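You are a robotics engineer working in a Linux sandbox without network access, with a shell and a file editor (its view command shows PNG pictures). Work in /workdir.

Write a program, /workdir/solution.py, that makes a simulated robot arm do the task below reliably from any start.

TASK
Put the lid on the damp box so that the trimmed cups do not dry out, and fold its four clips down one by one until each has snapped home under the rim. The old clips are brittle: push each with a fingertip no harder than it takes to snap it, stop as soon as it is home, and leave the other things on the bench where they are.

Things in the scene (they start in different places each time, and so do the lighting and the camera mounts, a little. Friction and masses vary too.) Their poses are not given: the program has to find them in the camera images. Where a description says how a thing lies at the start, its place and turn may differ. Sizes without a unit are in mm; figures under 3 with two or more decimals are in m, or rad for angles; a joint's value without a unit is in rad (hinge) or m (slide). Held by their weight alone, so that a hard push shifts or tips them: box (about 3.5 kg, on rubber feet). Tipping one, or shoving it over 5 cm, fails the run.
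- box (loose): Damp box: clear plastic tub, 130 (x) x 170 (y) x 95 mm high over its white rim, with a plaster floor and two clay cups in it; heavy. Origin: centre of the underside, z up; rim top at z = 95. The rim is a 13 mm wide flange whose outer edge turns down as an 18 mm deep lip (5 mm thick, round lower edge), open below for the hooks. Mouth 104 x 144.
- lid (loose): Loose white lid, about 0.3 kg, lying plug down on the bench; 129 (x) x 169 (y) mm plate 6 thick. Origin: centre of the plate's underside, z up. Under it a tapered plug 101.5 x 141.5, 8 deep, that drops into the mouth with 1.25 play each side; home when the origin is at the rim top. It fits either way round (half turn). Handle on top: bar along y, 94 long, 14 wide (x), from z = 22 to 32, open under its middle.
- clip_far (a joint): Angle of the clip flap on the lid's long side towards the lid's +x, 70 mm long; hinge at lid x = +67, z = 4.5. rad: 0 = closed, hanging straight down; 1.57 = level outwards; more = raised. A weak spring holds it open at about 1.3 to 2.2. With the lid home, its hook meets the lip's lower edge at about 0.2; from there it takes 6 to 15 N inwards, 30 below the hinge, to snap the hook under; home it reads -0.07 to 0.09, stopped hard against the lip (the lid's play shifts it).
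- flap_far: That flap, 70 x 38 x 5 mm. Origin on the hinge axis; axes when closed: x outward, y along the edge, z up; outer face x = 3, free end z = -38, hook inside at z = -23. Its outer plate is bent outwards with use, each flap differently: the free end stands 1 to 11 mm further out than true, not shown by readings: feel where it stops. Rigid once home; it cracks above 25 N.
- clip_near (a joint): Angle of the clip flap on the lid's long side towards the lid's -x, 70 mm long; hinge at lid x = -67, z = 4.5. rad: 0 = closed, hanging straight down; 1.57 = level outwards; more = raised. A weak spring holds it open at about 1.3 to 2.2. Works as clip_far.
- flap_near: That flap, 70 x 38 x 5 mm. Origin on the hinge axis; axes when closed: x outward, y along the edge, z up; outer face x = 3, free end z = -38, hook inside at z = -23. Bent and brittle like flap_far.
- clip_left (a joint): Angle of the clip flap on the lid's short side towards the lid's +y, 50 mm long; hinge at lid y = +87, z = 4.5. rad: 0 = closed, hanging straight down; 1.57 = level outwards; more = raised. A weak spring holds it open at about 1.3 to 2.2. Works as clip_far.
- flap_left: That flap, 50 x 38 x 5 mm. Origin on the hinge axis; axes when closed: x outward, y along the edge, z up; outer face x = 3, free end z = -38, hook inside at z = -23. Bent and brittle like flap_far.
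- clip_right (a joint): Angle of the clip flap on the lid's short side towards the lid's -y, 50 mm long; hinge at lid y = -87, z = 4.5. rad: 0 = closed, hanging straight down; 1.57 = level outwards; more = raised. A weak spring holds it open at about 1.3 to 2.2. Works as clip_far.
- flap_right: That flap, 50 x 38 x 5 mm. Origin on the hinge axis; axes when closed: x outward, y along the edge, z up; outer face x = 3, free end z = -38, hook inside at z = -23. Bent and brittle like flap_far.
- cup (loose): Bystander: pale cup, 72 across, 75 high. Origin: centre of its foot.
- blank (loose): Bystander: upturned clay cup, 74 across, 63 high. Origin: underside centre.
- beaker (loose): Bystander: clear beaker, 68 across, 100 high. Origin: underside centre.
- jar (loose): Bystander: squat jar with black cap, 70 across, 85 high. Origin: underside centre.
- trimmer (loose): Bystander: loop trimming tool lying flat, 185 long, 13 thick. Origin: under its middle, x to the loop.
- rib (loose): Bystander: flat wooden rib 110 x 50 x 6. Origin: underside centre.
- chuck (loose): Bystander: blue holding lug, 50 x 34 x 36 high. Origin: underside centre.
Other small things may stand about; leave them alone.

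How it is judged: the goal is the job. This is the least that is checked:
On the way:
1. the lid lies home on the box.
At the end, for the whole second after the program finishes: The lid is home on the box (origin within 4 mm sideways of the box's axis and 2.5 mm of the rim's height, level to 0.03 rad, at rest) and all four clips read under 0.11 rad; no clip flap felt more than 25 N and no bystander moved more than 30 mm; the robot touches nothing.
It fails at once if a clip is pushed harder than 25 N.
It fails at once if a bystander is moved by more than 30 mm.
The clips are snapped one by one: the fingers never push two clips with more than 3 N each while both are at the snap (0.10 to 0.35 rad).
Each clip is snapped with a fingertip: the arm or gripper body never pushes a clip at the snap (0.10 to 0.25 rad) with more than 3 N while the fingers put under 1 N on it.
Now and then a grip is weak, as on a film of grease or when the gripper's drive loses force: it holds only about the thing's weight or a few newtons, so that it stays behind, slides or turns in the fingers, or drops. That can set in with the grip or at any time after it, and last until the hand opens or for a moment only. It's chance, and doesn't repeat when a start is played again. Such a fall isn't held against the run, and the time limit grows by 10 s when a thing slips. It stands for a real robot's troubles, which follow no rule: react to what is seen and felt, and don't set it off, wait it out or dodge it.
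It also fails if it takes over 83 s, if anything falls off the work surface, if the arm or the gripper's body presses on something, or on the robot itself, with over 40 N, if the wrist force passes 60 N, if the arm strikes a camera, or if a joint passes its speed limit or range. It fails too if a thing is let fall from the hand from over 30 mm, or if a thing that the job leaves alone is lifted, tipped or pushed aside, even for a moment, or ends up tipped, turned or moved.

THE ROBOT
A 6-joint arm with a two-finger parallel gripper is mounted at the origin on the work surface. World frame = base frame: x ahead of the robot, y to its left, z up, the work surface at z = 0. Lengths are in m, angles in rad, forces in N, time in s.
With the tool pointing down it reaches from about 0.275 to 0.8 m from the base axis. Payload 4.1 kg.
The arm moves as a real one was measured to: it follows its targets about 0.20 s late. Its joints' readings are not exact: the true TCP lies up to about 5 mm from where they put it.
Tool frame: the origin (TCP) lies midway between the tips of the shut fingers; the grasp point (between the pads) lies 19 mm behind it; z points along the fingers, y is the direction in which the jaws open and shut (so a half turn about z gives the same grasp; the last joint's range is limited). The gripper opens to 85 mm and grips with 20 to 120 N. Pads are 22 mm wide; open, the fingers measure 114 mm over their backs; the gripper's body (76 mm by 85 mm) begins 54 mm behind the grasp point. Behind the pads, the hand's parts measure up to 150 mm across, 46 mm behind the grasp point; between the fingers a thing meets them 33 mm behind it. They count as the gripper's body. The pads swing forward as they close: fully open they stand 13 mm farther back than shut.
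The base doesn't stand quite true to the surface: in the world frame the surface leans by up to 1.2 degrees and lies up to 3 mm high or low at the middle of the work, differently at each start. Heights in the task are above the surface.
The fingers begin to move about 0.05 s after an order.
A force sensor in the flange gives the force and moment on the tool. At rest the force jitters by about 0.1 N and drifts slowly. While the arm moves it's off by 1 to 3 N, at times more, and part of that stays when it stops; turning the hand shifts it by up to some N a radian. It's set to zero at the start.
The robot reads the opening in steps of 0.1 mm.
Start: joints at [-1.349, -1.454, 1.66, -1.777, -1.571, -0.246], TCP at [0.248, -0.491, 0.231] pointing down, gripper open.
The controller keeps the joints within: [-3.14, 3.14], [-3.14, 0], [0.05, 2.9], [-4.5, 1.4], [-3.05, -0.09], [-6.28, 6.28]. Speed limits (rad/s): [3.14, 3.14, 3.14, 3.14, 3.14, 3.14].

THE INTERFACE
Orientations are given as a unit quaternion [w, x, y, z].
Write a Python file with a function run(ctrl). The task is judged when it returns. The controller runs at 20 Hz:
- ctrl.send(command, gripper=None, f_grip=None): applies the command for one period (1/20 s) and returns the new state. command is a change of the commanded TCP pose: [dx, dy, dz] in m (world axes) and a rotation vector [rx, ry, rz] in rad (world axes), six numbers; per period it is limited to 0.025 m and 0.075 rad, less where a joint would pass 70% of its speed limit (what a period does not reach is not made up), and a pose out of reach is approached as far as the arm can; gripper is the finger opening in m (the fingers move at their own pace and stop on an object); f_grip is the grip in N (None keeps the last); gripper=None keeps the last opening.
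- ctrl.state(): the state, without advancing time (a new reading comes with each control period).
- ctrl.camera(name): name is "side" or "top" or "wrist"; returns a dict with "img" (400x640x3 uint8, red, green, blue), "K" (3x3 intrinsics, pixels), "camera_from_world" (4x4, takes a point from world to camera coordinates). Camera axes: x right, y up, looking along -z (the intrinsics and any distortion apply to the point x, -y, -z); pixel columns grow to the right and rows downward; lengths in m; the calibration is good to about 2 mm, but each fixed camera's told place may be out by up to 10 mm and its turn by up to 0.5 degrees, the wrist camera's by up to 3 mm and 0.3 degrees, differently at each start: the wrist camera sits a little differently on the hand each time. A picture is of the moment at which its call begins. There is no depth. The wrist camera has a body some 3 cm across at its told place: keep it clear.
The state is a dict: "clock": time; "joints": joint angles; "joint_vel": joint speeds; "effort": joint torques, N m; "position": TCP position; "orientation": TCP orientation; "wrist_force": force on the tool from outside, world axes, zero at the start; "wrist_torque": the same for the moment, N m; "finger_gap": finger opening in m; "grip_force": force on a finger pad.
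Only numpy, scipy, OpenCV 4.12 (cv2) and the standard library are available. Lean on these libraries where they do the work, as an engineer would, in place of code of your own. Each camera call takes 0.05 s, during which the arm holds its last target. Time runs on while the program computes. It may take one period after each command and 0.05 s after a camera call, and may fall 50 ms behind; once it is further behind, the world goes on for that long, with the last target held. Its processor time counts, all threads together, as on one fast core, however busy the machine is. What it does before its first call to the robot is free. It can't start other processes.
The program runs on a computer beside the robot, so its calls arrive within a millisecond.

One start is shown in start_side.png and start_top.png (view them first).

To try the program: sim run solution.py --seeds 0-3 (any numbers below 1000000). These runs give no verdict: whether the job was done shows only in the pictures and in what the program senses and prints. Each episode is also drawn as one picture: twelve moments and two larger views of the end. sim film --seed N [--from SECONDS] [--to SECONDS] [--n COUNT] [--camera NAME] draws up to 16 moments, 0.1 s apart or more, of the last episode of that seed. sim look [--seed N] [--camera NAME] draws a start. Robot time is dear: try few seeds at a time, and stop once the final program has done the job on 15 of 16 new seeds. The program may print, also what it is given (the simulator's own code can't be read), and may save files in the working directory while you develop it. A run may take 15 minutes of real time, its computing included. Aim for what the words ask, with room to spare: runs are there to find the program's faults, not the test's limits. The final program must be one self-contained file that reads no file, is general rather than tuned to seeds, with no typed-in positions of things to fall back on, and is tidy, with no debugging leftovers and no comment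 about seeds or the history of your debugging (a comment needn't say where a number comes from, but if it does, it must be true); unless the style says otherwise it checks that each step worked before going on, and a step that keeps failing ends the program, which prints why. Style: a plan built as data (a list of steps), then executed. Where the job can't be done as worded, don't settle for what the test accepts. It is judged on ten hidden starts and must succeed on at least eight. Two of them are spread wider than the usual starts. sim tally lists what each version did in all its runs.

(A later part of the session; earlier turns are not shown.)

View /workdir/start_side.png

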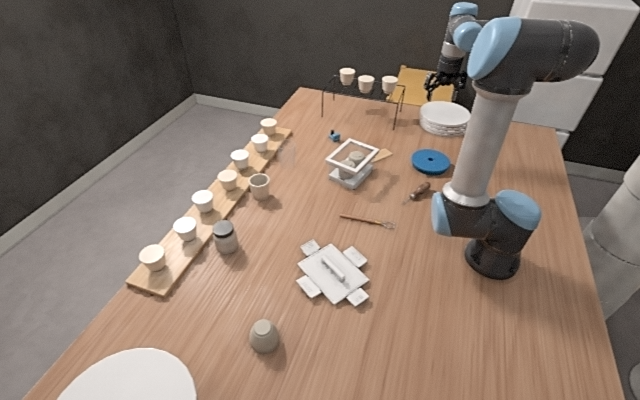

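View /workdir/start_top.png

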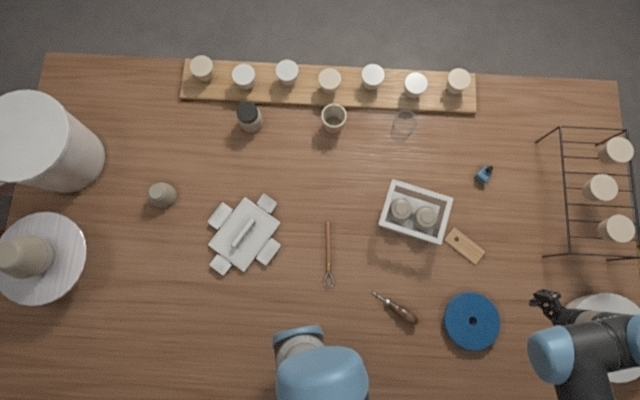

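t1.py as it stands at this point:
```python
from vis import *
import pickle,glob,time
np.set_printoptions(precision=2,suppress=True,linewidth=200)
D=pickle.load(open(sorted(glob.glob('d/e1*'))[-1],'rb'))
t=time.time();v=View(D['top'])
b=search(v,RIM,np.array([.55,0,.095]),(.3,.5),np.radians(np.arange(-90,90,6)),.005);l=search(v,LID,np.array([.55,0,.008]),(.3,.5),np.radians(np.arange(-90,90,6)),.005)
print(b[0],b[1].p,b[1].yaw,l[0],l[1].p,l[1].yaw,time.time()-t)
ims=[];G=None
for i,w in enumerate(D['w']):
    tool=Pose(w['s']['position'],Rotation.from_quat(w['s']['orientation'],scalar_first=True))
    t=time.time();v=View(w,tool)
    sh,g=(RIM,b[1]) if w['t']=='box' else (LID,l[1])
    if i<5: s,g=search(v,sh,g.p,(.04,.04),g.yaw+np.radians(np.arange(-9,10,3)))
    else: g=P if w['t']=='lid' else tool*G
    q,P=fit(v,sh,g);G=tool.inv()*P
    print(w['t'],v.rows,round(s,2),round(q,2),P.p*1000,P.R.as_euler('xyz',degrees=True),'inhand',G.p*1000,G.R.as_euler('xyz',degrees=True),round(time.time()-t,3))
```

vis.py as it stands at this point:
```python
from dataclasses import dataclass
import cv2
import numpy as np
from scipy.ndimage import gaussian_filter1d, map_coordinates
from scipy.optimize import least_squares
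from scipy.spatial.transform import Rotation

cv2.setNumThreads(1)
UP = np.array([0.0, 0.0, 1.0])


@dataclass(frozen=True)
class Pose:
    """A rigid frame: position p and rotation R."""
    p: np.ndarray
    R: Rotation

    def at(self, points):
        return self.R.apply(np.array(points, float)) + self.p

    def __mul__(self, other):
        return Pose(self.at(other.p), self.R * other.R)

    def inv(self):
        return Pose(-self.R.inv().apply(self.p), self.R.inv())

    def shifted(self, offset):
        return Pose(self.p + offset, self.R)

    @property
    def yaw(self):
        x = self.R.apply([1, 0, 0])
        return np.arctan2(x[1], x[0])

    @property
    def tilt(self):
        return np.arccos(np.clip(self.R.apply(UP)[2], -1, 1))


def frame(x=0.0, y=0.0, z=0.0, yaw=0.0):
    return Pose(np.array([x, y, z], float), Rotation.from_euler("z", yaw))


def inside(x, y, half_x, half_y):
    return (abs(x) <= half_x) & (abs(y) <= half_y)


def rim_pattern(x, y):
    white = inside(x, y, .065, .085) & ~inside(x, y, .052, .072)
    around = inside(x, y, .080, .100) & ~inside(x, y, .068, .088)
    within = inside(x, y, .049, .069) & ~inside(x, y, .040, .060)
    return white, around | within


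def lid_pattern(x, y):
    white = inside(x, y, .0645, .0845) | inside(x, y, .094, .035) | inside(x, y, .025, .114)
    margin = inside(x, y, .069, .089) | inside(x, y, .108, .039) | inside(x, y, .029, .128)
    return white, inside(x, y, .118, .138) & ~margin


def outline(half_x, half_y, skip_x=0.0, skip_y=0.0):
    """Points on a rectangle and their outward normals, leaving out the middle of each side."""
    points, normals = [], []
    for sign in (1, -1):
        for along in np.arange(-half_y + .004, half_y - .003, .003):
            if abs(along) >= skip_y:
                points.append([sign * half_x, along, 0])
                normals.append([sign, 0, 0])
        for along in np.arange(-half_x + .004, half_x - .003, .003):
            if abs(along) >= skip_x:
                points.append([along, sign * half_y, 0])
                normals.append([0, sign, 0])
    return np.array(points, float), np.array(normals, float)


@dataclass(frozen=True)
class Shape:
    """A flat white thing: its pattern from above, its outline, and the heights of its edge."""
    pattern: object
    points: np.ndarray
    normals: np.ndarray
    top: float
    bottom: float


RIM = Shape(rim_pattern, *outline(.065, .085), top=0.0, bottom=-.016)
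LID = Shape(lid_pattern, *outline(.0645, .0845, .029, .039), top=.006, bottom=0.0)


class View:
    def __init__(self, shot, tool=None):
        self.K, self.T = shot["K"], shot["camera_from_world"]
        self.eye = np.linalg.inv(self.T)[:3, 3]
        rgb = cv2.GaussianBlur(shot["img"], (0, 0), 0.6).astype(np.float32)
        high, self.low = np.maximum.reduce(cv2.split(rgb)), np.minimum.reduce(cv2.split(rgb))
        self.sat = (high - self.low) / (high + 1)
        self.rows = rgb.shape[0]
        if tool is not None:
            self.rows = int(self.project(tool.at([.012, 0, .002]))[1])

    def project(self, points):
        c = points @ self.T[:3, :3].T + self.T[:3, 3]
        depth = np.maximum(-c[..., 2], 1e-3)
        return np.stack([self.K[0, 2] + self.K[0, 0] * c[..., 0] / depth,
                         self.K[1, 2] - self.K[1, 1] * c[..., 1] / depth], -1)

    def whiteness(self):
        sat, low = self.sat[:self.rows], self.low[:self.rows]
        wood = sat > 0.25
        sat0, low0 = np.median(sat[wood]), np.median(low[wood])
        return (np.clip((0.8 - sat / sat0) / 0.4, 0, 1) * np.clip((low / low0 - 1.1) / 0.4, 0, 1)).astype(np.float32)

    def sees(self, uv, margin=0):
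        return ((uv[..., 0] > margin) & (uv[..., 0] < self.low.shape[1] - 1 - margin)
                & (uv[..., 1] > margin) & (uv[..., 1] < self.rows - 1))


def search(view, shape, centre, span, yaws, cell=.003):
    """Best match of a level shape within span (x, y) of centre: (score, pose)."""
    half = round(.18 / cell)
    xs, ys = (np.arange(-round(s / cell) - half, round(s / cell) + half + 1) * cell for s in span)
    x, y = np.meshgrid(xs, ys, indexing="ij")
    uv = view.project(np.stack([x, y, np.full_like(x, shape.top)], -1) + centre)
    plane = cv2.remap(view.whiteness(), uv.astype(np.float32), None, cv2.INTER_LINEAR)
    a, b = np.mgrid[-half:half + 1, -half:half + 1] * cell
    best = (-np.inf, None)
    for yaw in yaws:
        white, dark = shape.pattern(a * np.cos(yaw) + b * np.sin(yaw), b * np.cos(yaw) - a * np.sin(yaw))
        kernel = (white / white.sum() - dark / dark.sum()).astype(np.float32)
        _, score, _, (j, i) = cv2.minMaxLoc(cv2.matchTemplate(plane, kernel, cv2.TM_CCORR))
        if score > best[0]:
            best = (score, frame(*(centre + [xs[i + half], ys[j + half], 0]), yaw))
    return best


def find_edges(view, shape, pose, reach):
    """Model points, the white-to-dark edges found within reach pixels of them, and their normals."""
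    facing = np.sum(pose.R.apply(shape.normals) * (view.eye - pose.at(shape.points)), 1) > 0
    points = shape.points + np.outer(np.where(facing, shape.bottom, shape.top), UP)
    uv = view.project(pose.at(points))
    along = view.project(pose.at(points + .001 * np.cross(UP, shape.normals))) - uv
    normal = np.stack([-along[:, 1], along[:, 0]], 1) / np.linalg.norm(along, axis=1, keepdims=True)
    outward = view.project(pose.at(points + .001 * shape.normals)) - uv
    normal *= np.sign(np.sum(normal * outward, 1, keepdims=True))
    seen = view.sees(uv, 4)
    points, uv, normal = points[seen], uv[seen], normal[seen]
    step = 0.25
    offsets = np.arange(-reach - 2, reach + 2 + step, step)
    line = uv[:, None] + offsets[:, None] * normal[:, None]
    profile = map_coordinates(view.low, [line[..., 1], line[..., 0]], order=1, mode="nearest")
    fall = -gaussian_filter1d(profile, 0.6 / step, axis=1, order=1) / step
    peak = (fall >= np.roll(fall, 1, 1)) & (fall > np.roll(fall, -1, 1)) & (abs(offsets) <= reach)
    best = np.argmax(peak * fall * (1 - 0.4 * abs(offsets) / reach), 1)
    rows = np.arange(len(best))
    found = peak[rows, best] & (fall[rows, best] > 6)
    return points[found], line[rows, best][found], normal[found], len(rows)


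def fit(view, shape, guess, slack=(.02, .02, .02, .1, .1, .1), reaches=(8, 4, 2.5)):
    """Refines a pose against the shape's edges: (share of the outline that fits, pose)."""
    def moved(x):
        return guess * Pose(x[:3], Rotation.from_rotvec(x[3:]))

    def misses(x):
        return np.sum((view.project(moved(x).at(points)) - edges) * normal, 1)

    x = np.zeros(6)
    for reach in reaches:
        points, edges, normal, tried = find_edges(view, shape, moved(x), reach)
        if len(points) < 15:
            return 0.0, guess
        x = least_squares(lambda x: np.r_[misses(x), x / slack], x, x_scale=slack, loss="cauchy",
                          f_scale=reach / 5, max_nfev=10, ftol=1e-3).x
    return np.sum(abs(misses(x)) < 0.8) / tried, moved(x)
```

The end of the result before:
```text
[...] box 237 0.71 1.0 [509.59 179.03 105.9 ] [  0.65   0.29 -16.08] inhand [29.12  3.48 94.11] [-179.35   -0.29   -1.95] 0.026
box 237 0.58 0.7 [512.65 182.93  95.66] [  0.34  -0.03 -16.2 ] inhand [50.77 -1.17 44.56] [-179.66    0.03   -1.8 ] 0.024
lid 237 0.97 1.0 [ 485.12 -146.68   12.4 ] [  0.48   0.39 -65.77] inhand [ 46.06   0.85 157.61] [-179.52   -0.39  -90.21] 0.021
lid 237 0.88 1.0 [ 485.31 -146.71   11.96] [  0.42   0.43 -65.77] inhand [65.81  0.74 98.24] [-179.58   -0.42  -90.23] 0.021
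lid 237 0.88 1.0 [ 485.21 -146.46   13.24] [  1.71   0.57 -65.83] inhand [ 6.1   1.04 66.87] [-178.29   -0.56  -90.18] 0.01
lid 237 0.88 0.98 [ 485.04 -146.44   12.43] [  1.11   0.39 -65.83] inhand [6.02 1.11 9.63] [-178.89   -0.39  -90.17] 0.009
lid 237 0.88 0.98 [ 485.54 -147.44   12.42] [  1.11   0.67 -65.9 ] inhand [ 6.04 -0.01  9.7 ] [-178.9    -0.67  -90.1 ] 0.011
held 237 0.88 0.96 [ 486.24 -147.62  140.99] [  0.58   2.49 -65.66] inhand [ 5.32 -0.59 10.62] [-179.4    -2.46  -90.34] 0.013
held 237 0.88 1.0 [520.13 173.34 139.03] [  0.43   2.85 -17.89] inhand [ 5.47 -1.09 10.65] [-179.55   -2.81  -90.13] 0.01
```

```bash
cd /workdir; cat >> t1.py <<'E'
P=None
o=outline(.052,.072);INN=Shape(None,o[0],-o[1],0,0)
for w in D['w'][:3]:
    tool=Pose(w['s']['position'],Rotation.from_quat(w['s']['orientation'],scalar_first=True))
    v=View(w,tool);v.rows=260 if P else 255
    g=P or search(v,RIM,b[1].p,(.04,.04),b[1].yaw+np.radians(np.arange(-9,10,3)))[1]
    q,P=fit(v,RIM,g);print(q,P.p*1000,P.R.as_euler('xyz',degrees=True))
    q,Q=fit(v,INN,P,reaches=(3,2));print(' inner',q,Q.p*1000,Q.R.as_euler('xyz',degrees=True))
cv2.imwrite('m.png',np.vstack([cv2.resize(D['w'][2]['img'][:280,150:520,::-1],None,fx=3,fy=3,interpolation=cv2.INTER_CUBIC),cv2.resize(D['w'][8]['img'][40:340,110:480,::-1],None,fx=3,fy=3,interpolation=cv2.INTER_CUBIC)]))
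E
python3 t1.py | tail -6
```

View /workdir/m.png

```text
1.0 [511.4  178.68 106.27] [  0.6    0.09 -16.07]
 inner 1.0 [511.5  178.84 102.9 ] [  1.64  -0.73 -16.11]
1.0 [509.54 178.85 106.  ] [  1.02   0.37 -16.07]
 inner 0.8291139240506329 [509.67 179.09 102.98] [  0.99  -0.65 -16.04]
0.9679144385026738 [509.69 178.84 105.44] [  0.98   0.26 -16.07]
 inner 0.9050632911392406 [509.71 179.25 102.89] [  1.01  -1.09 -16.06]
```

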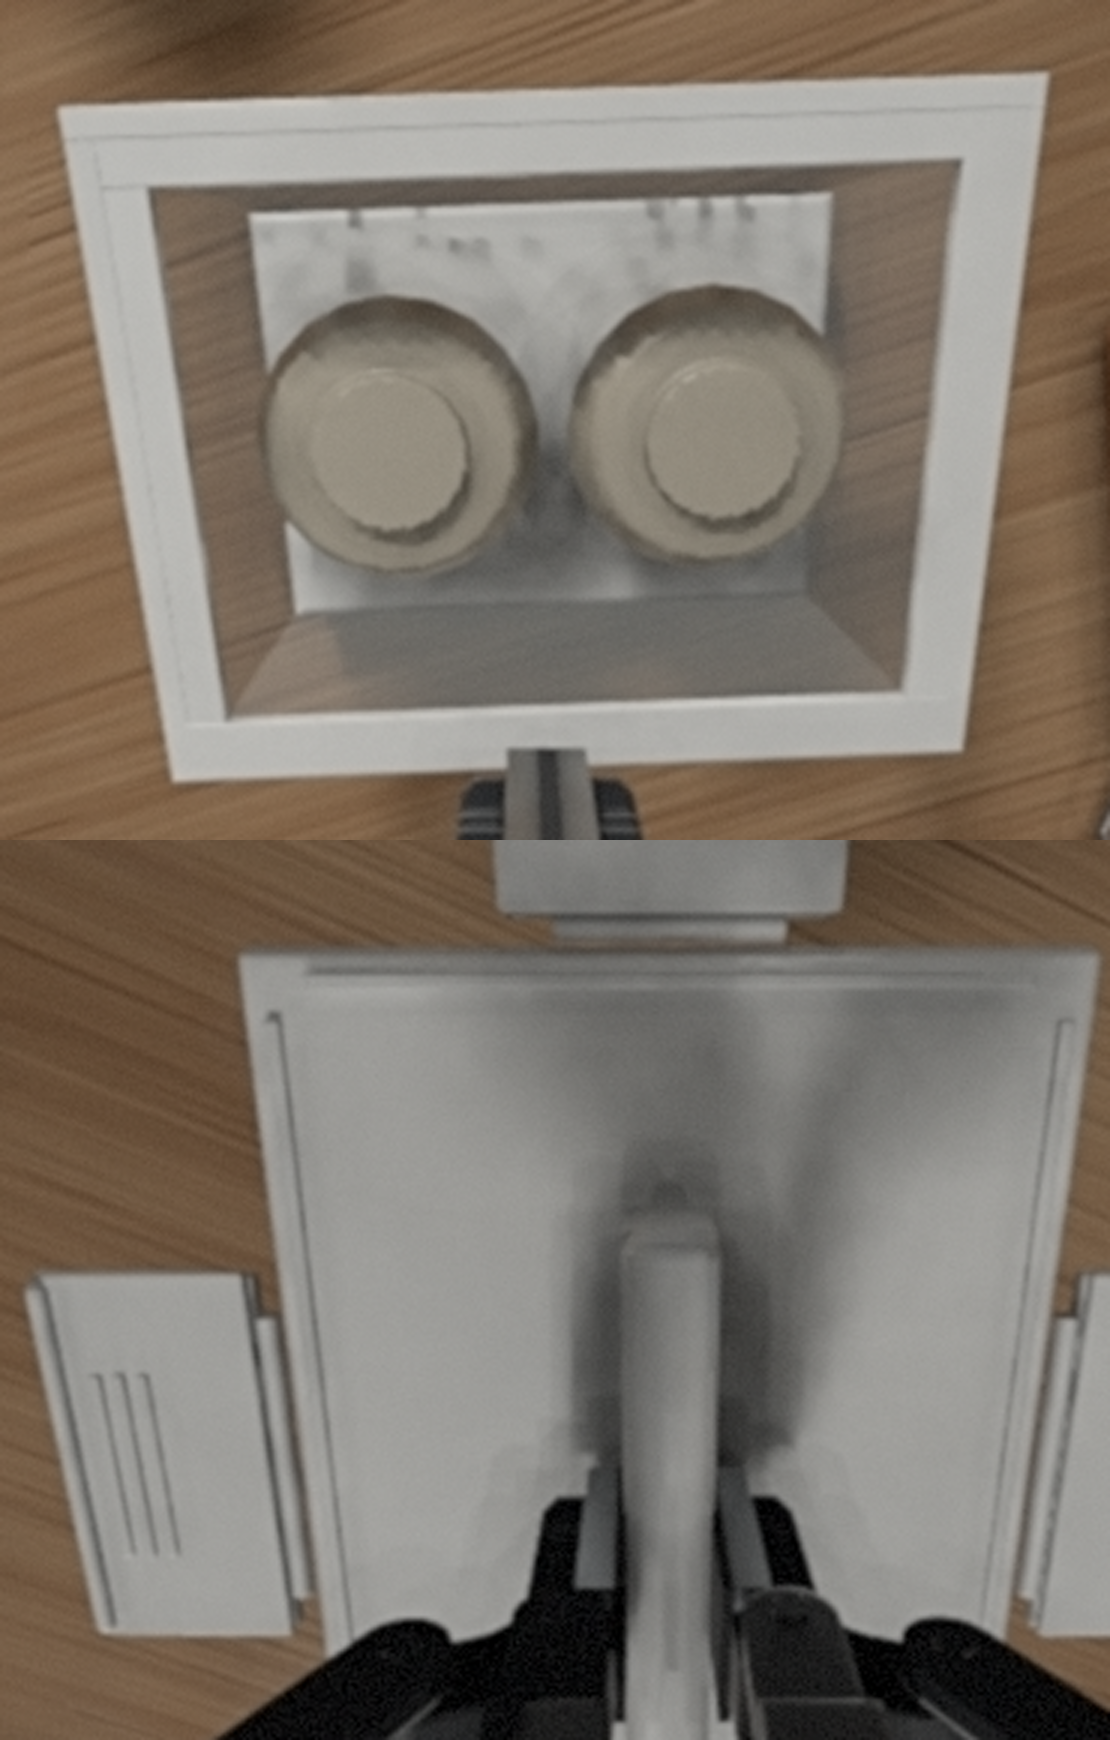

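```bash
cd /workdir; python3 - <<'E'
s=open('vis.py').read()
s=s.replace("def __init__(self, shot, tool=None):","def __init__(self, shot, finger_tip=None):").replace("if tool is not None:","if finger_tip is not None:").replace("tool.at([.012, 0, .002])","finger_tip")
open('vis.py','w').write(s)
E
cat > body.py <<'E'


class Failed(Exception):
    pass


PERIOD = 0.05
FLIP = Pose(np.zeros(3), Rotation.from_euler("x", np.pi))


def wrap(angle, period=2 * np.pi):
    return (angle + period / 2) % period - period / 2


def between(a, b, u):
    turn = (b.R * a.R.inv()).as_rotvec()
    return Pose(a.p + u * (b.p - a.p), Rotation.from_rotvec(u * turn) * a.R)


class Arm:
    def __init__(self, ctrl):
        self.ctrl = ctrl
        self.state = ctrl.state()
        self.target = self.pose

    @property
    def pose(self):
        return Pose(self.state["position"], Rotation.from_quat(self.state["orientation"], scalar_first=True))

    @property
    def force(self):
        return self.state["wrist_force"]

    def send(self, target, **hand):
        turn = (target.R * self.target.R.inv()).as_rotvec()
        self.state = self.ctrl.send(np.r_[target.p - self.target.p, turn], **hand)
        self.target = target

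    def wait(self, seconds, **hand):
        forces = []
        for _ in range(round(seconds / PERIOD)):
            self.send(self.target, **hand)
            forces.append(self.force)
        return np.mean(forces, 0)

    def move(self, *goals, speed=0.4, watch=None, **hand):
        for goal in goals:
            start = self.target
            cruise = max(np.linalg.norm(goal.p - start.p) / speed, (goal.R * start.R.inv()).magnitude() / 1.3)
            ramp = min(0.3, np.sqrt(0.3 * cruise))
            rates = np.convolve(np.ones(int(cruise / PERIOD) + 1), np.ones(int(ramp / PERIOD) + 1))
            for u in np.cumsum(rates) / rates.sum():
                self.send(between(start, goal, u), **hand)
                if watch:
                    watch()

    def settle(self):
        for _ in range(16):
            self.send(self.target)
            if np.linalg.norm(self.pose.p - self.target.p) < .0006 and (self.pose.R * self.target.R.inv()).magnitude() < .003:
                return

    def look(self):
        tip = self.pose.at([.012, 0, -.013 * (self.state["finger_gap"] / .085) ** 2])
        return View(self.ctrl.camera("wrist"), tip)


def facing(pose, yaw):
    """The pose or its half turn, whichever has its yaw nearer to the given one."""
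    return pose if abs(wrap(pose.yaw - yaw)) <= np.pi / 2 else pose * frame(yaw=np.pi)


def level(pose):
    return frame(*pose.p, pose.yaw)


GRASP = frame(z=.012, yaw=-np.pi / 2) * FLIP
VIEW = frame(y=.04, z=.15, yaw=-np.pi / 2) * FLIP


def locate(view, shape, guess):
    _, rough = search(view, shape, guess.p, (.04, .04), guess.yaw + np.radians(np.arange(-9, 10, 3)))
    ray = (view.eye - rough.p) / (view.eye - rough.p)[2]
    return max((fit(view, shape, rough.shifted(h * ray)) for h in (0, -.012, .012)), key=lambda r: r[0])


def show(n,q,P): print(n,round(q,2),(P.p*1000).round(1),P.R.as_euler('xyz',degrees=True).round(2))

LEAN = 0.2
def run(ctrl):
    arm=Arm(ctrl)
    top=View(ctrl.camera("top"))
    yaws=np.radians(np.arange(-90,90,6))
    box=search(top,RIM,np.array([.55,0,.095]),(.3,.5),yaws,.005)[1]
    lid=search(top,LID,np.array([.55,0,.008]),(.3,.5),yaws,.005)[1]
    arm.move(box*VIEW);arm.settle()
    q,box=locate(arm.look(),RIM,box);show('box',q,box)
    lid=facing(lid,box.yaw)
    arm.move(lid*VIEW);arm.settle()
    q,lid=locate(arm.look(),LID,lid);show('lid',q,lid)
    g=lid*GRASP
    arm.move(g.shifted(.05*UP),gripper=.045);arm.move(g,speed=.1);arm.settle()
    arm.wait(.5,gripper=0,f_grip=60)
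    slack=(.003,.02,.02,.03,.002,.002)
    q,P=fit(arm.look(),LID,lid,slack);held=arm.pose.inv()*P;show('held',q,held)
    arm.move(g.shifted((box.p[2]+.035-lid.p[2])*UP),speed=.25)
    arm.move((box*held.inv()).shifted(.035*UP));arm.move((box*held.inv()).shifted(.015*UP),speed=.1);arm.settle()
    q,P=fit(arm.look(),LID,arm.pose*held,slack);held=arm.pose.inv()*P;show('held',q,held)
    h=box*held.inv()
    arm.move(h.shifted(.011*UP),speed=.05);f0=arm.wait(.3)
    print('seat',arm.state['clock'])
    for z in np.arange(.011,-.005,-.0004):
        arm.send(h.shifted(z*UP))
        if (arm.force-f0)[2]>8:break
    print('seated',z,(arm.pose.p-h.p)*1000,arm.force-f0)
    arm.send(Pose(arm.pose.p,h.R));arm.wait(.2)
    arm.wait(.4,gripper=.045)
    arm.move(arm.target.shifted(.05*UP));arm.move(box*VIEW,gripper=0);arm.settle()
    q,lid=fit(arm.look(),LID,box);show('on',q,box.inv()*lid)
    for yaw,d,s in((np.pi/2,.087,-1),(-np.pi/2,.087,1),(0,.067,1),(np.pi,.067,-1)):
        hinge=lid*frame(yaw=yaw)*frame(d,0,.0045)
        R=hinge.R*Rotation.from_euler('y',LEAN)*frame(yaw=0 if s>0 else np.pi).R*FLIP.R
        def tip(x,z): return Pose(hinge.at([x,0,z])+R.apply([s*.011,0,0]),R)
        def arc(a): return tip(.034*np.sin(a),-.034*np.cos(a))
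        arm.move(tip(-.012,.05));arm.move(tip(-.012,.032),tip(.014,.010),tip(.027,-.010),arc(.8),speed=.08);arm.settle()
        f0=arm.wait(.2);print('push',arm.state['clock'])
        out=hinge.R.apply([1,0,0])
        for a in np.arange(.8,-.1,-.004/20/.034):
            arm.send(arc(a))
            if (arm.force-f0)@out>16:break
        print('end',arm.state['clock'],a)
        arm.send(arc(a+.05));arm.move(arc(a+.3),speed=.05);arm.move(tip(.03,.05),speed=.2)
        ctrl.camera('wrist')
    arm.move(box*VIEW);arm.settle();arm.look()
E
cat > wrap.py <<'E'
import pickle as _pk,time as _tm
_run=run
class _C:
    def __init__(s,c):s.c=c;s.log=[];s.shots=[];s.cmd=None;s.last=None
    def state(s):
        r=s.c.state()
        if s.cmd is None:s.cmd=r['position'].copy()
        s.last=r
        return r
    def send(s,c,**k):
        r=s.c.send(c,**k);s.cmd=s.cmd+c[:3];s.log.append(dict(r,cmd=s.cmd));s.last=r;return r
    def camera(s,n):
        r=s.c.camera(n);s.shots.append(dict(r,name=n,s=s.last));return r
def run(ctrl):
    c=_C(ctrl)
    try:_run(c)
    finally:
        n='/workdir/d/r%d.pk'%int(_tm.time()*1000);print('log',n);_pk.dump(dict(log=c.log,shots=c.shots),open(n,'wb'))
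E
cat vis.py body.py wrap.py > dev.py; sim run dev.py --seeds 0; python3 -c "import matplotlib"
```

```text
seed 0: ran (59.65 s)
  peaks (forces smoothed over 0.04 s; joint_speed as a share of its limit): {'wrist_N': 21.51, 'joint_speed': 0.47}
  printed:
    box 1.0 [511.4 178.7 106.7] [  0.45   0.09 -16.08]
    lid 1.0 [ 485.1 -146.6   12.3] [  0.51  -0.11 -65.8 ]
    held 0.98 [-0.   0.4 12.3] [-1.7962e+02 -1.0000e-02 -9.0000e+01]
    held 1.0 [-0.5  0.4 12.6] [-1.7978e+02 -1.0000e-02 -9.0380e+01]
    seat 9.7
    seated -0.004599999999999974 [-0.13334479 -0.03371159 -3.28375066] [-1.30732483 -0.44343077  2.40729456]
    on 1.0 [ 0.8 -0.1 -3.4] [ 0.09  0.04 -0.33]
    push 16.85
    end 22.15 0.18235294117647283
    push 26.8
    end 31.95 0.20000000000000218
    push 37.3
    end 44.4 -0.029411764705879362
    push 48.95
    end 55.2 0.07058823529412028
    log /workdir/d/r1799217530072.pk
seed 0 drawn, picture: /workdir/pics/film_4_0.png
1 run
Traceback (most recent call last):
  File "<string>", line 1, in <module>
    import matplotlib
ModuleNotFoundError: No module named 'matplotlib'
```

```bash
cd /workdir; cat > plot.py <<'E'
import pickle,sys,glob,numpy as np,cv2
np.set_printoptions(precision=2,suppress=True,linewidth=200)
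def load(k=-1): return pickle.load(open(sorted(glob.glob('d/r*.pk'))[k] if isinstance(k,int) else k,'rb'))
def arr(D,k): return np.array([s[k] for s in D['log']])
def panel(x,ys,W=900,H=330,lo=None,hi=None,title=''):
    im=np.full((H,W,3),255,np.uint8);Y=np.array(ys);lo=Y.min() if lo is None else lo;hi=Y.max() if hi is None else hi
    X=lambda v:((v-x.min())/(np.ptp(x)+1e-9)*(W-50)+40);Z=lambda v:(H-20-(v-lo)/(hi-lo+1e-9)*(H-30))
    st=max(1,round((hi-lo)/12))
    for g in np.arange(np.ceil(lo),hi,st):cv2.line(im,(40,int(Z(g))),(W,int(Z(g))),(225,)*3);cv2.putText(im,'%g'%g,(2,int(Z(g))+4),0,.4,(0,0,0))
    for g in np.arange(np.ceil(x.min()),x.max(),max(1,round(np.ptp(x)/25))):cv2.line(im,(int(X(g)),0),(int(X(g)),H-20),(225,)*3);cv2.putText(im,'%g'%g,(int(X(g))-8,H-4),0,.4,(0,0,0))
    for y,c in zip(ys,[(0,0,220),(0,150,0),(220,0,0),(0,0,0),(200,0,200)]):cv2.polylines(im,[np.c_[X(x),Z(y)].astype(np.int32)],0,c,1,cv2.LINE_AA)
    cv2.putText(im,title,(50,20),0,.5,(0,0,0));return im
def grid(ims,c):
    ims=list(ims)
    while len(ims)%c: ims.append(ims[0]*0)
    return np.vstack([np.hstack(ims[i:i+c]) for i in range(0,len(ims),c)])
def shots(D,f='m.png',c=3): cv2.imwrite(f,grid([s['img'][...,::-1] for s in D['shots']],c))
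E
python3 - <<'E'
from plot import *
D=load();shots(D,'m2.png');t=arr(D,'clock');F=arr(D,'wrist_force');M=arr(D,'wrist_torque');P=arr(D,'position');C=arr(D,'cmd');ims=[]
for a,b,y in((16.85,22.15,90),(26.8,31.95,-90),(37.3,44.4,0),(48.95,55.2,180)):
    y=np.radians(y-16.4);o=np.array([np.cos(y),np.sin(y),0]);s=np.cross([0,0,1],o);m=(t>a-2)&(t<b+1);i=np.argmin(abs(t-a))
    f=F-F[i];mm=M-M[i]
    ims.append(panel(t[m],[f[m]@o,f[m]@s,f[m,2],-mm[m]@s/.16],lo=-5,hi=22))
    ims.append(panel(t[m],[(P-P[i])[m]@-o*1e3,(C-P[i])[m]@-o*1e3,(P-C)[m]@o*1e4]))
m=(t>5)&(t<13)
ims.append(panel(t[m],list(F[m].T)));ims.append(panel(t[m],list(M[m].T/.16)))
cv2.imwrite('m.png',grid(ims,2))
E
```

View /workdir/m.png

View /workdir/m2.png

View /workdir/pics/film_4_0.png

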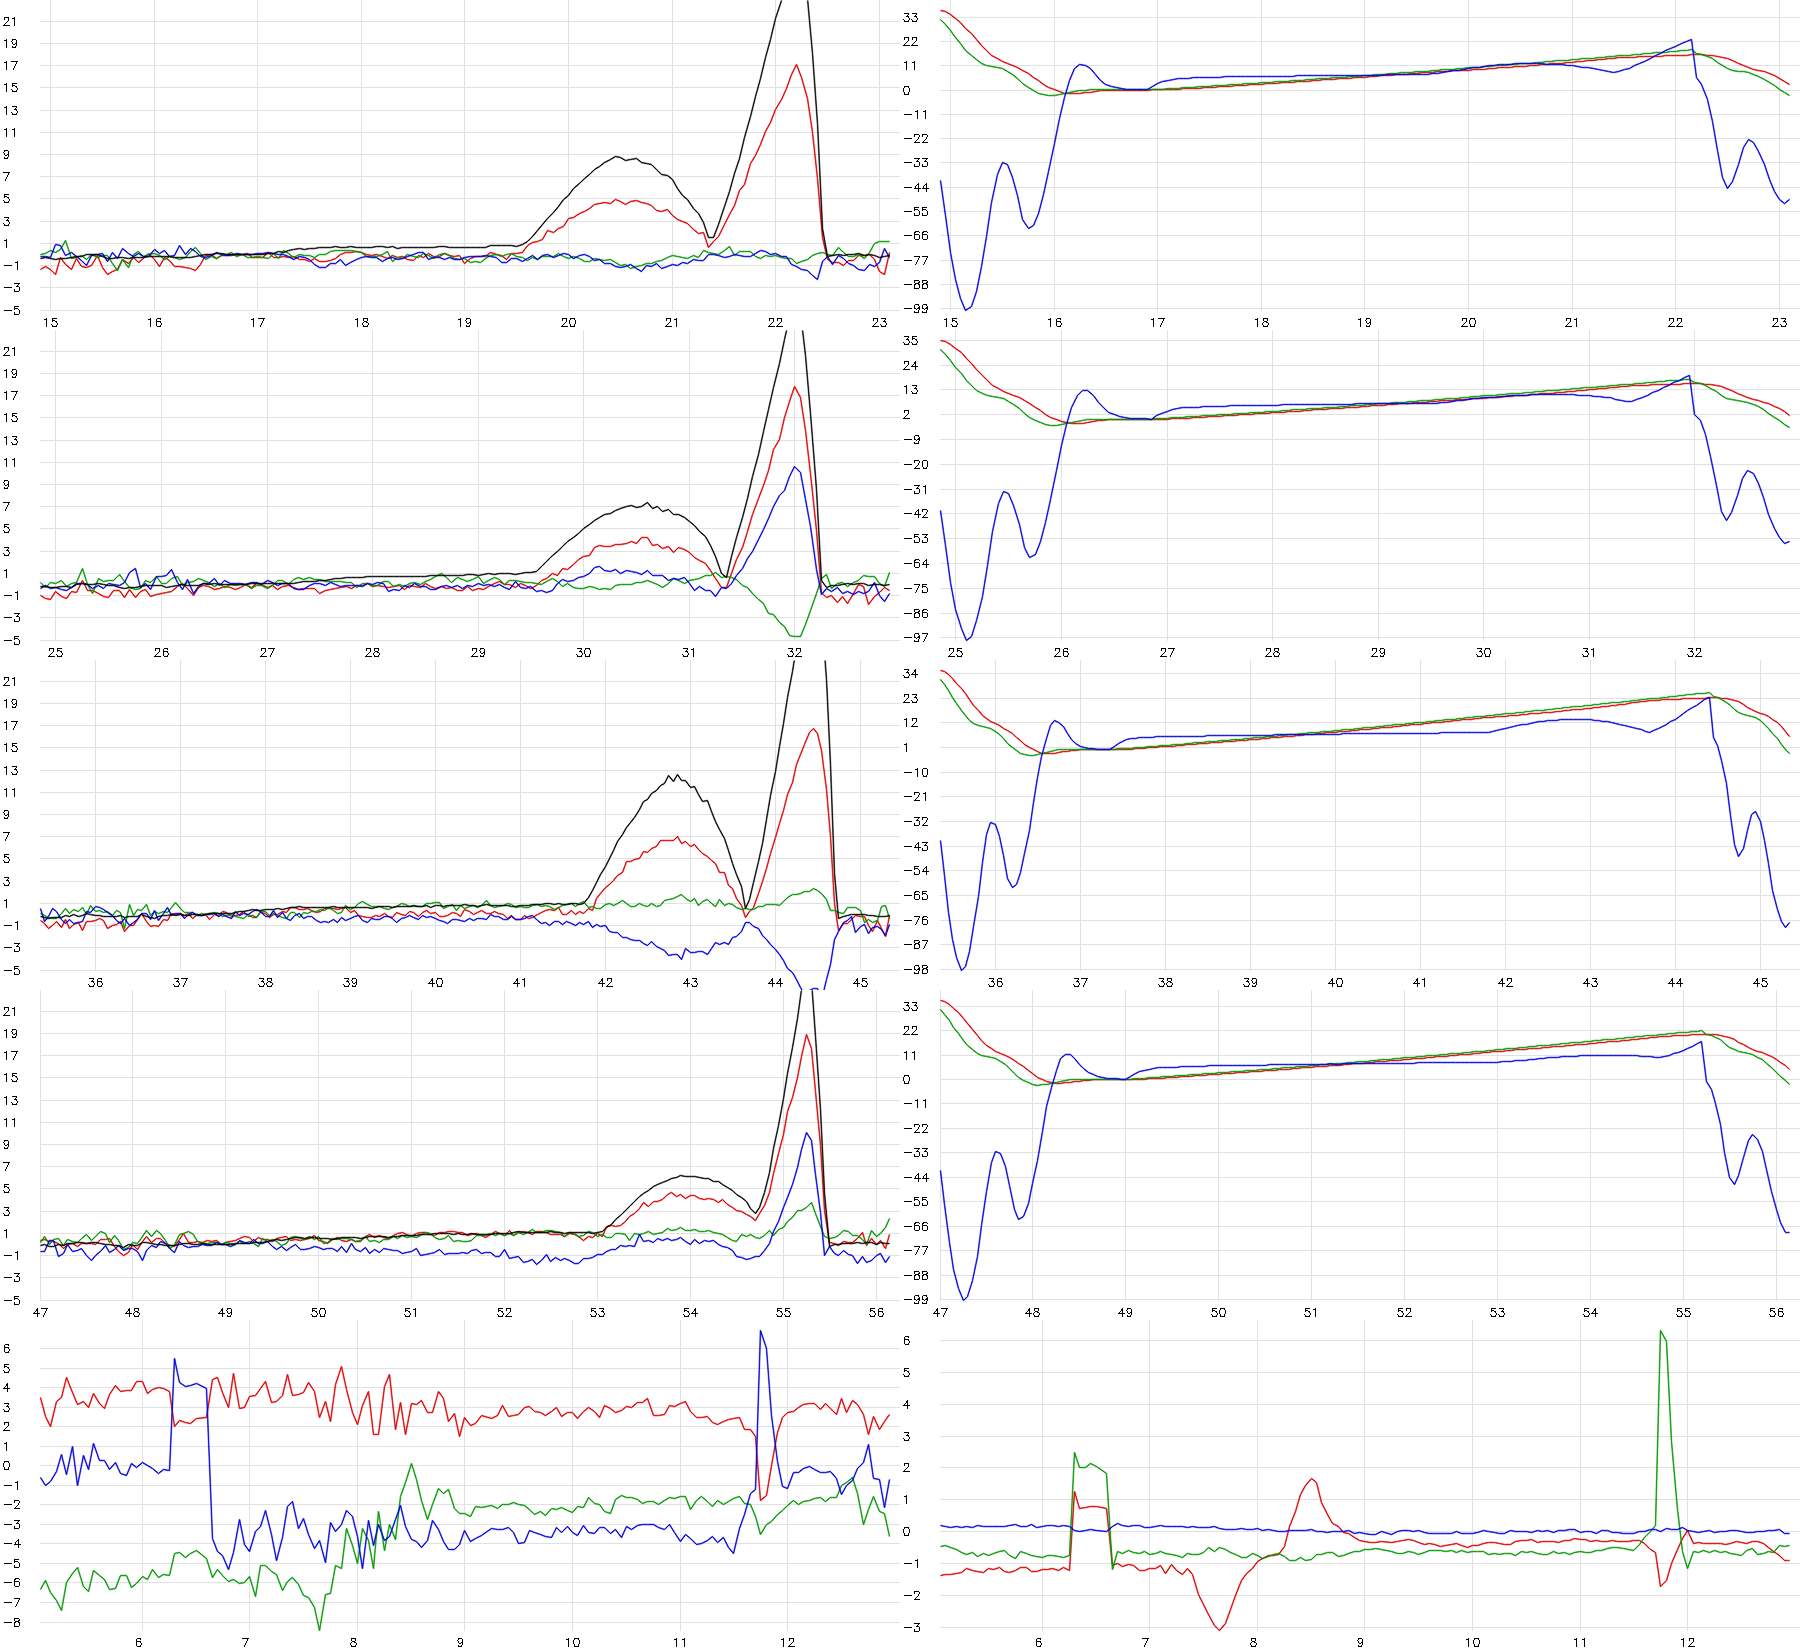

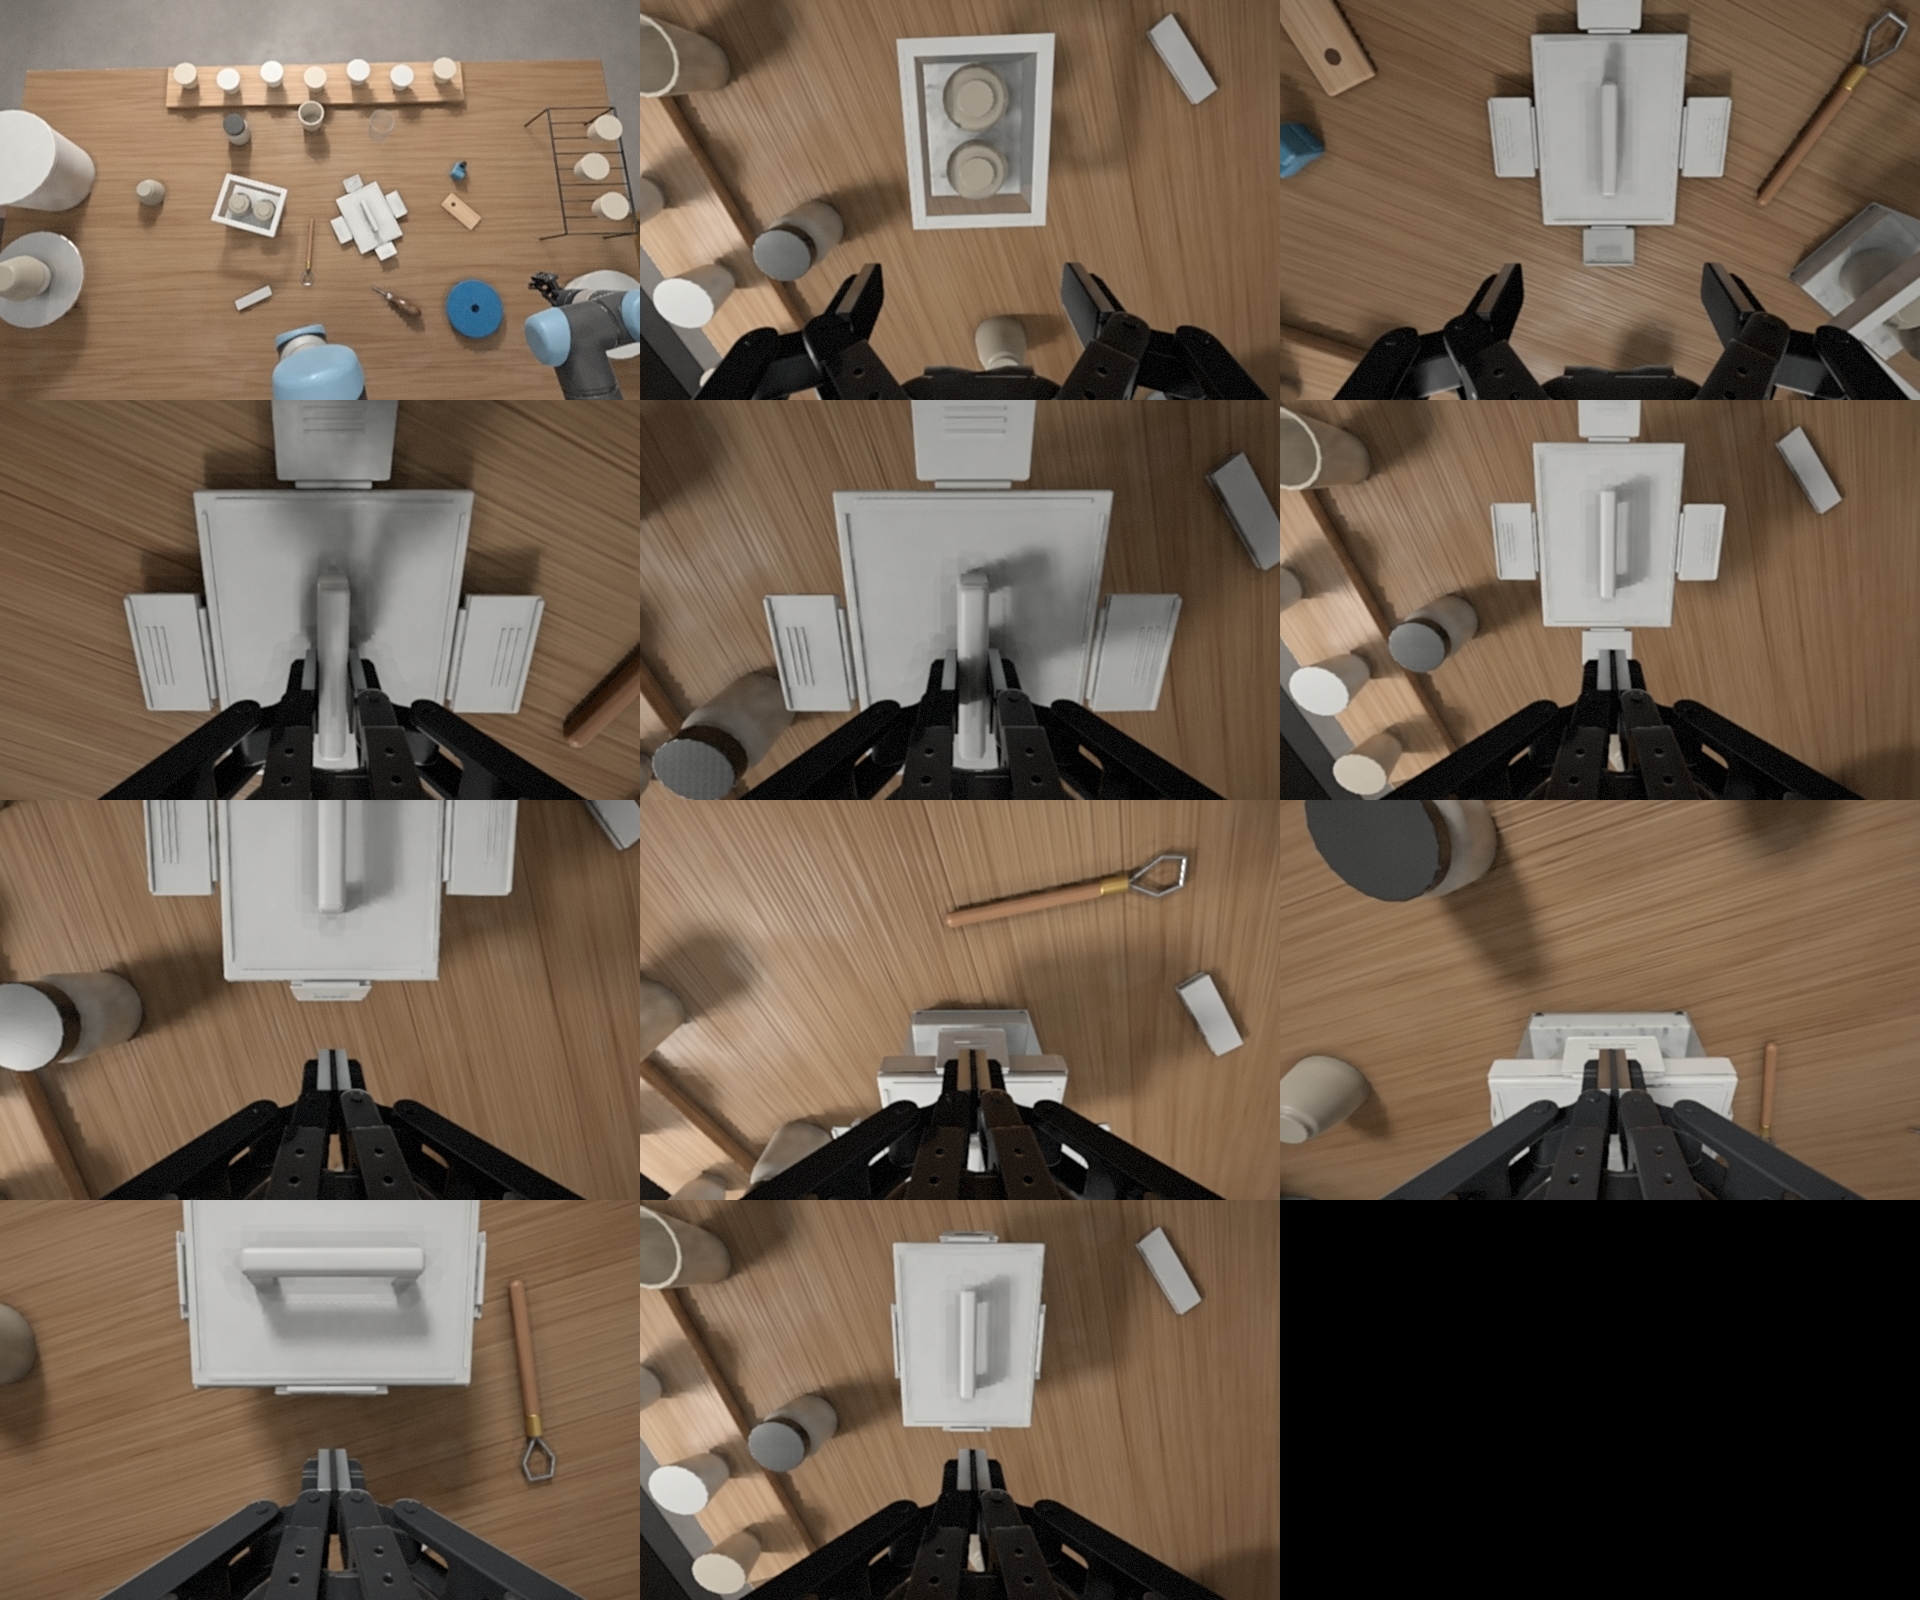

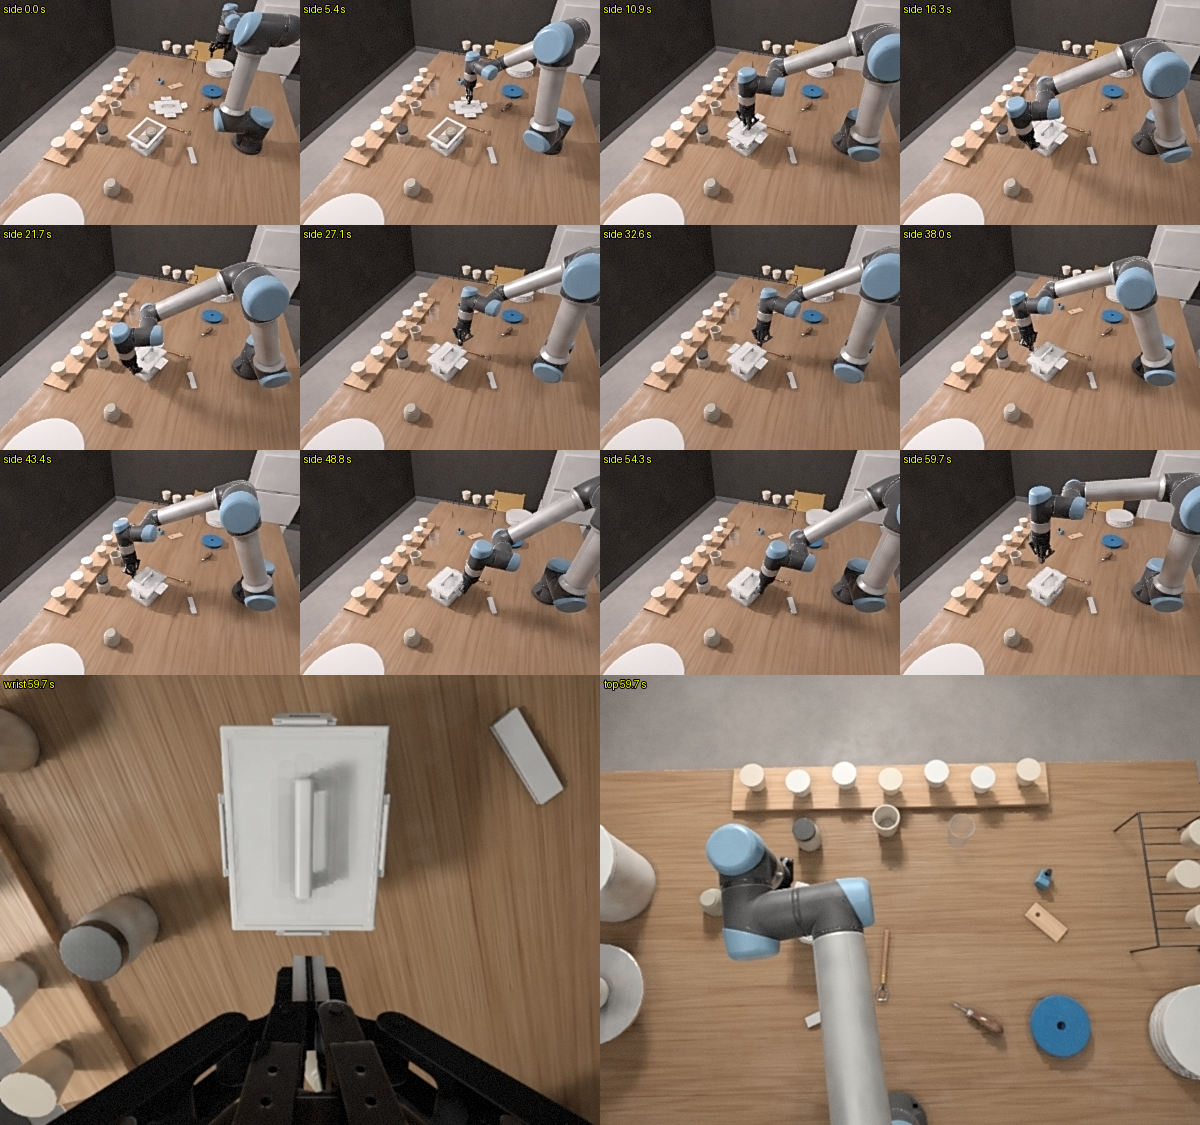

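```bash
cd /workdir; python3 - <<'E'
from plot import *
from vis import *
np.set_printoptions(precision=4,suppress=True)
D=load();t=arr(D,'clock');F=arr(D,'wrist_force');M=arr(D,'wrist_torque');Q=arr(D,'orientation')
for a,b in((21.3,22.6),(31.3,32.4),(43.6,44.8),(54.7,55.6)):
    m=(t>a)&(t<b);R=Rotation.from_quat(Q[m],scalar_first=True).inv();f=R.apply(F[m]);mm=R.apply(M[m])
    print(np.polyfit(f[:,0],mm[:,1],1),np.linalg.lstsq(np.c_[f[:,0],f[:,2],f[:,0]*0+1],mm[:,1],rcond=None)[0], np.ptp(f,axis=0))
E1=pickle.load(open(sorted(glob.glob('d/e1*'))[-1],'rb'))
o=outline(.052,.072);INN=Shape(None,o[0],-o[1],0,0)
for w in E1['w'][:3]+[D['shots'][1]]:
    v=View(w);v.rows=260;g=frame(.5105,.1788,.104,np.radians(-16.1))
    for e in (0,.0005,.001):
        q,P=fit(v,Shape(None,*outline(.065+e,.085+e),0,-.016),g);print(e,q,P.p*1000,P.R.as_euler('xyz',degrees=True))
    q,P=fit(v,INN,P,reaches=(3,2));print('in',q,P.p*1000,P.R.as_euler('xyz',degrees=True))
E
```

```text
[ 0.2646 -0.3912] [ 0.2662 -0.0099 -0.3821] [17.5387  1.5819  3.6936]
[0.2606 0.1533] [ 0.2287 -0.0343  0.1753] [16.3152  5.5175 15.01  ]
[0.2642 1.2587] [0.2602 0.0253 1.2348] [18.8483  2.1132  4.0833]
[0.2507 0.4782] [0.2111 0.0435 0.2603] [16.4349  3.0893 14.3292]
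0 1.0 [511.4101 178.6798 106.2646] [  0.5929   0.1345 -16.0698]
0.0005 1.0 [511.3605 178.875  104.6293] [  0.7473   0.0384 -16.0817]
0.001 1.0 [511.2942 179.0611 102.9887] [  0.9071  -0.0541 -16.0866]
in 1.0 [511.4824 178.8195 102.9344] [  1.6645  -0.733  -16.0692]
0 1.0 [509.5418 178.8683 106.0071] [  0.9957   0.3586 -16.0641]
0.0005 1.0 [509.1391 178.9789 104.4643] [  0.9009   0.1556 -16.0654]
0.001 1.0 [508.7318 179.0593 103.0122] [  0.9254  -0.0878 -16.0613]
in 0.8291139240506329 [509.7006 179.0772 103.0076] [  1.0202  -0.5878 -16.0521]
0 0.9679144385026738 [509.6898 178.831  105.435 ] [  0.9987   0.2755 -16.0737]
0.0005 0.9682539682539683 [509.3936 178.9003 104.2887] [  0.9679   0.1411 -16.0783]
0.001 0.973404255319149 [509.0797 178.9487 103.147 ] [  0.9812  -0.0457 -16.0848]
in 0.8987341772151899 [509.7062 179.2408 102.8825] [  1.0213  -1.0942 -16.0555]
0 1.0 [511.3735 178.6926 106.7523] [  0.4808   0.1158 -16.0752]
0.0005 1.0 [511.3475 178.8802 104.8099] [  0.6845   0.0583 -16.0897]
0.001 1.0 [511.3109 179.0557 102.8551] [  0.869    0.0265 -16.0945]
in 1.0 [511.4758 178.8382 102.3504] [  1.6101  -0.4799 -16.1037]
```

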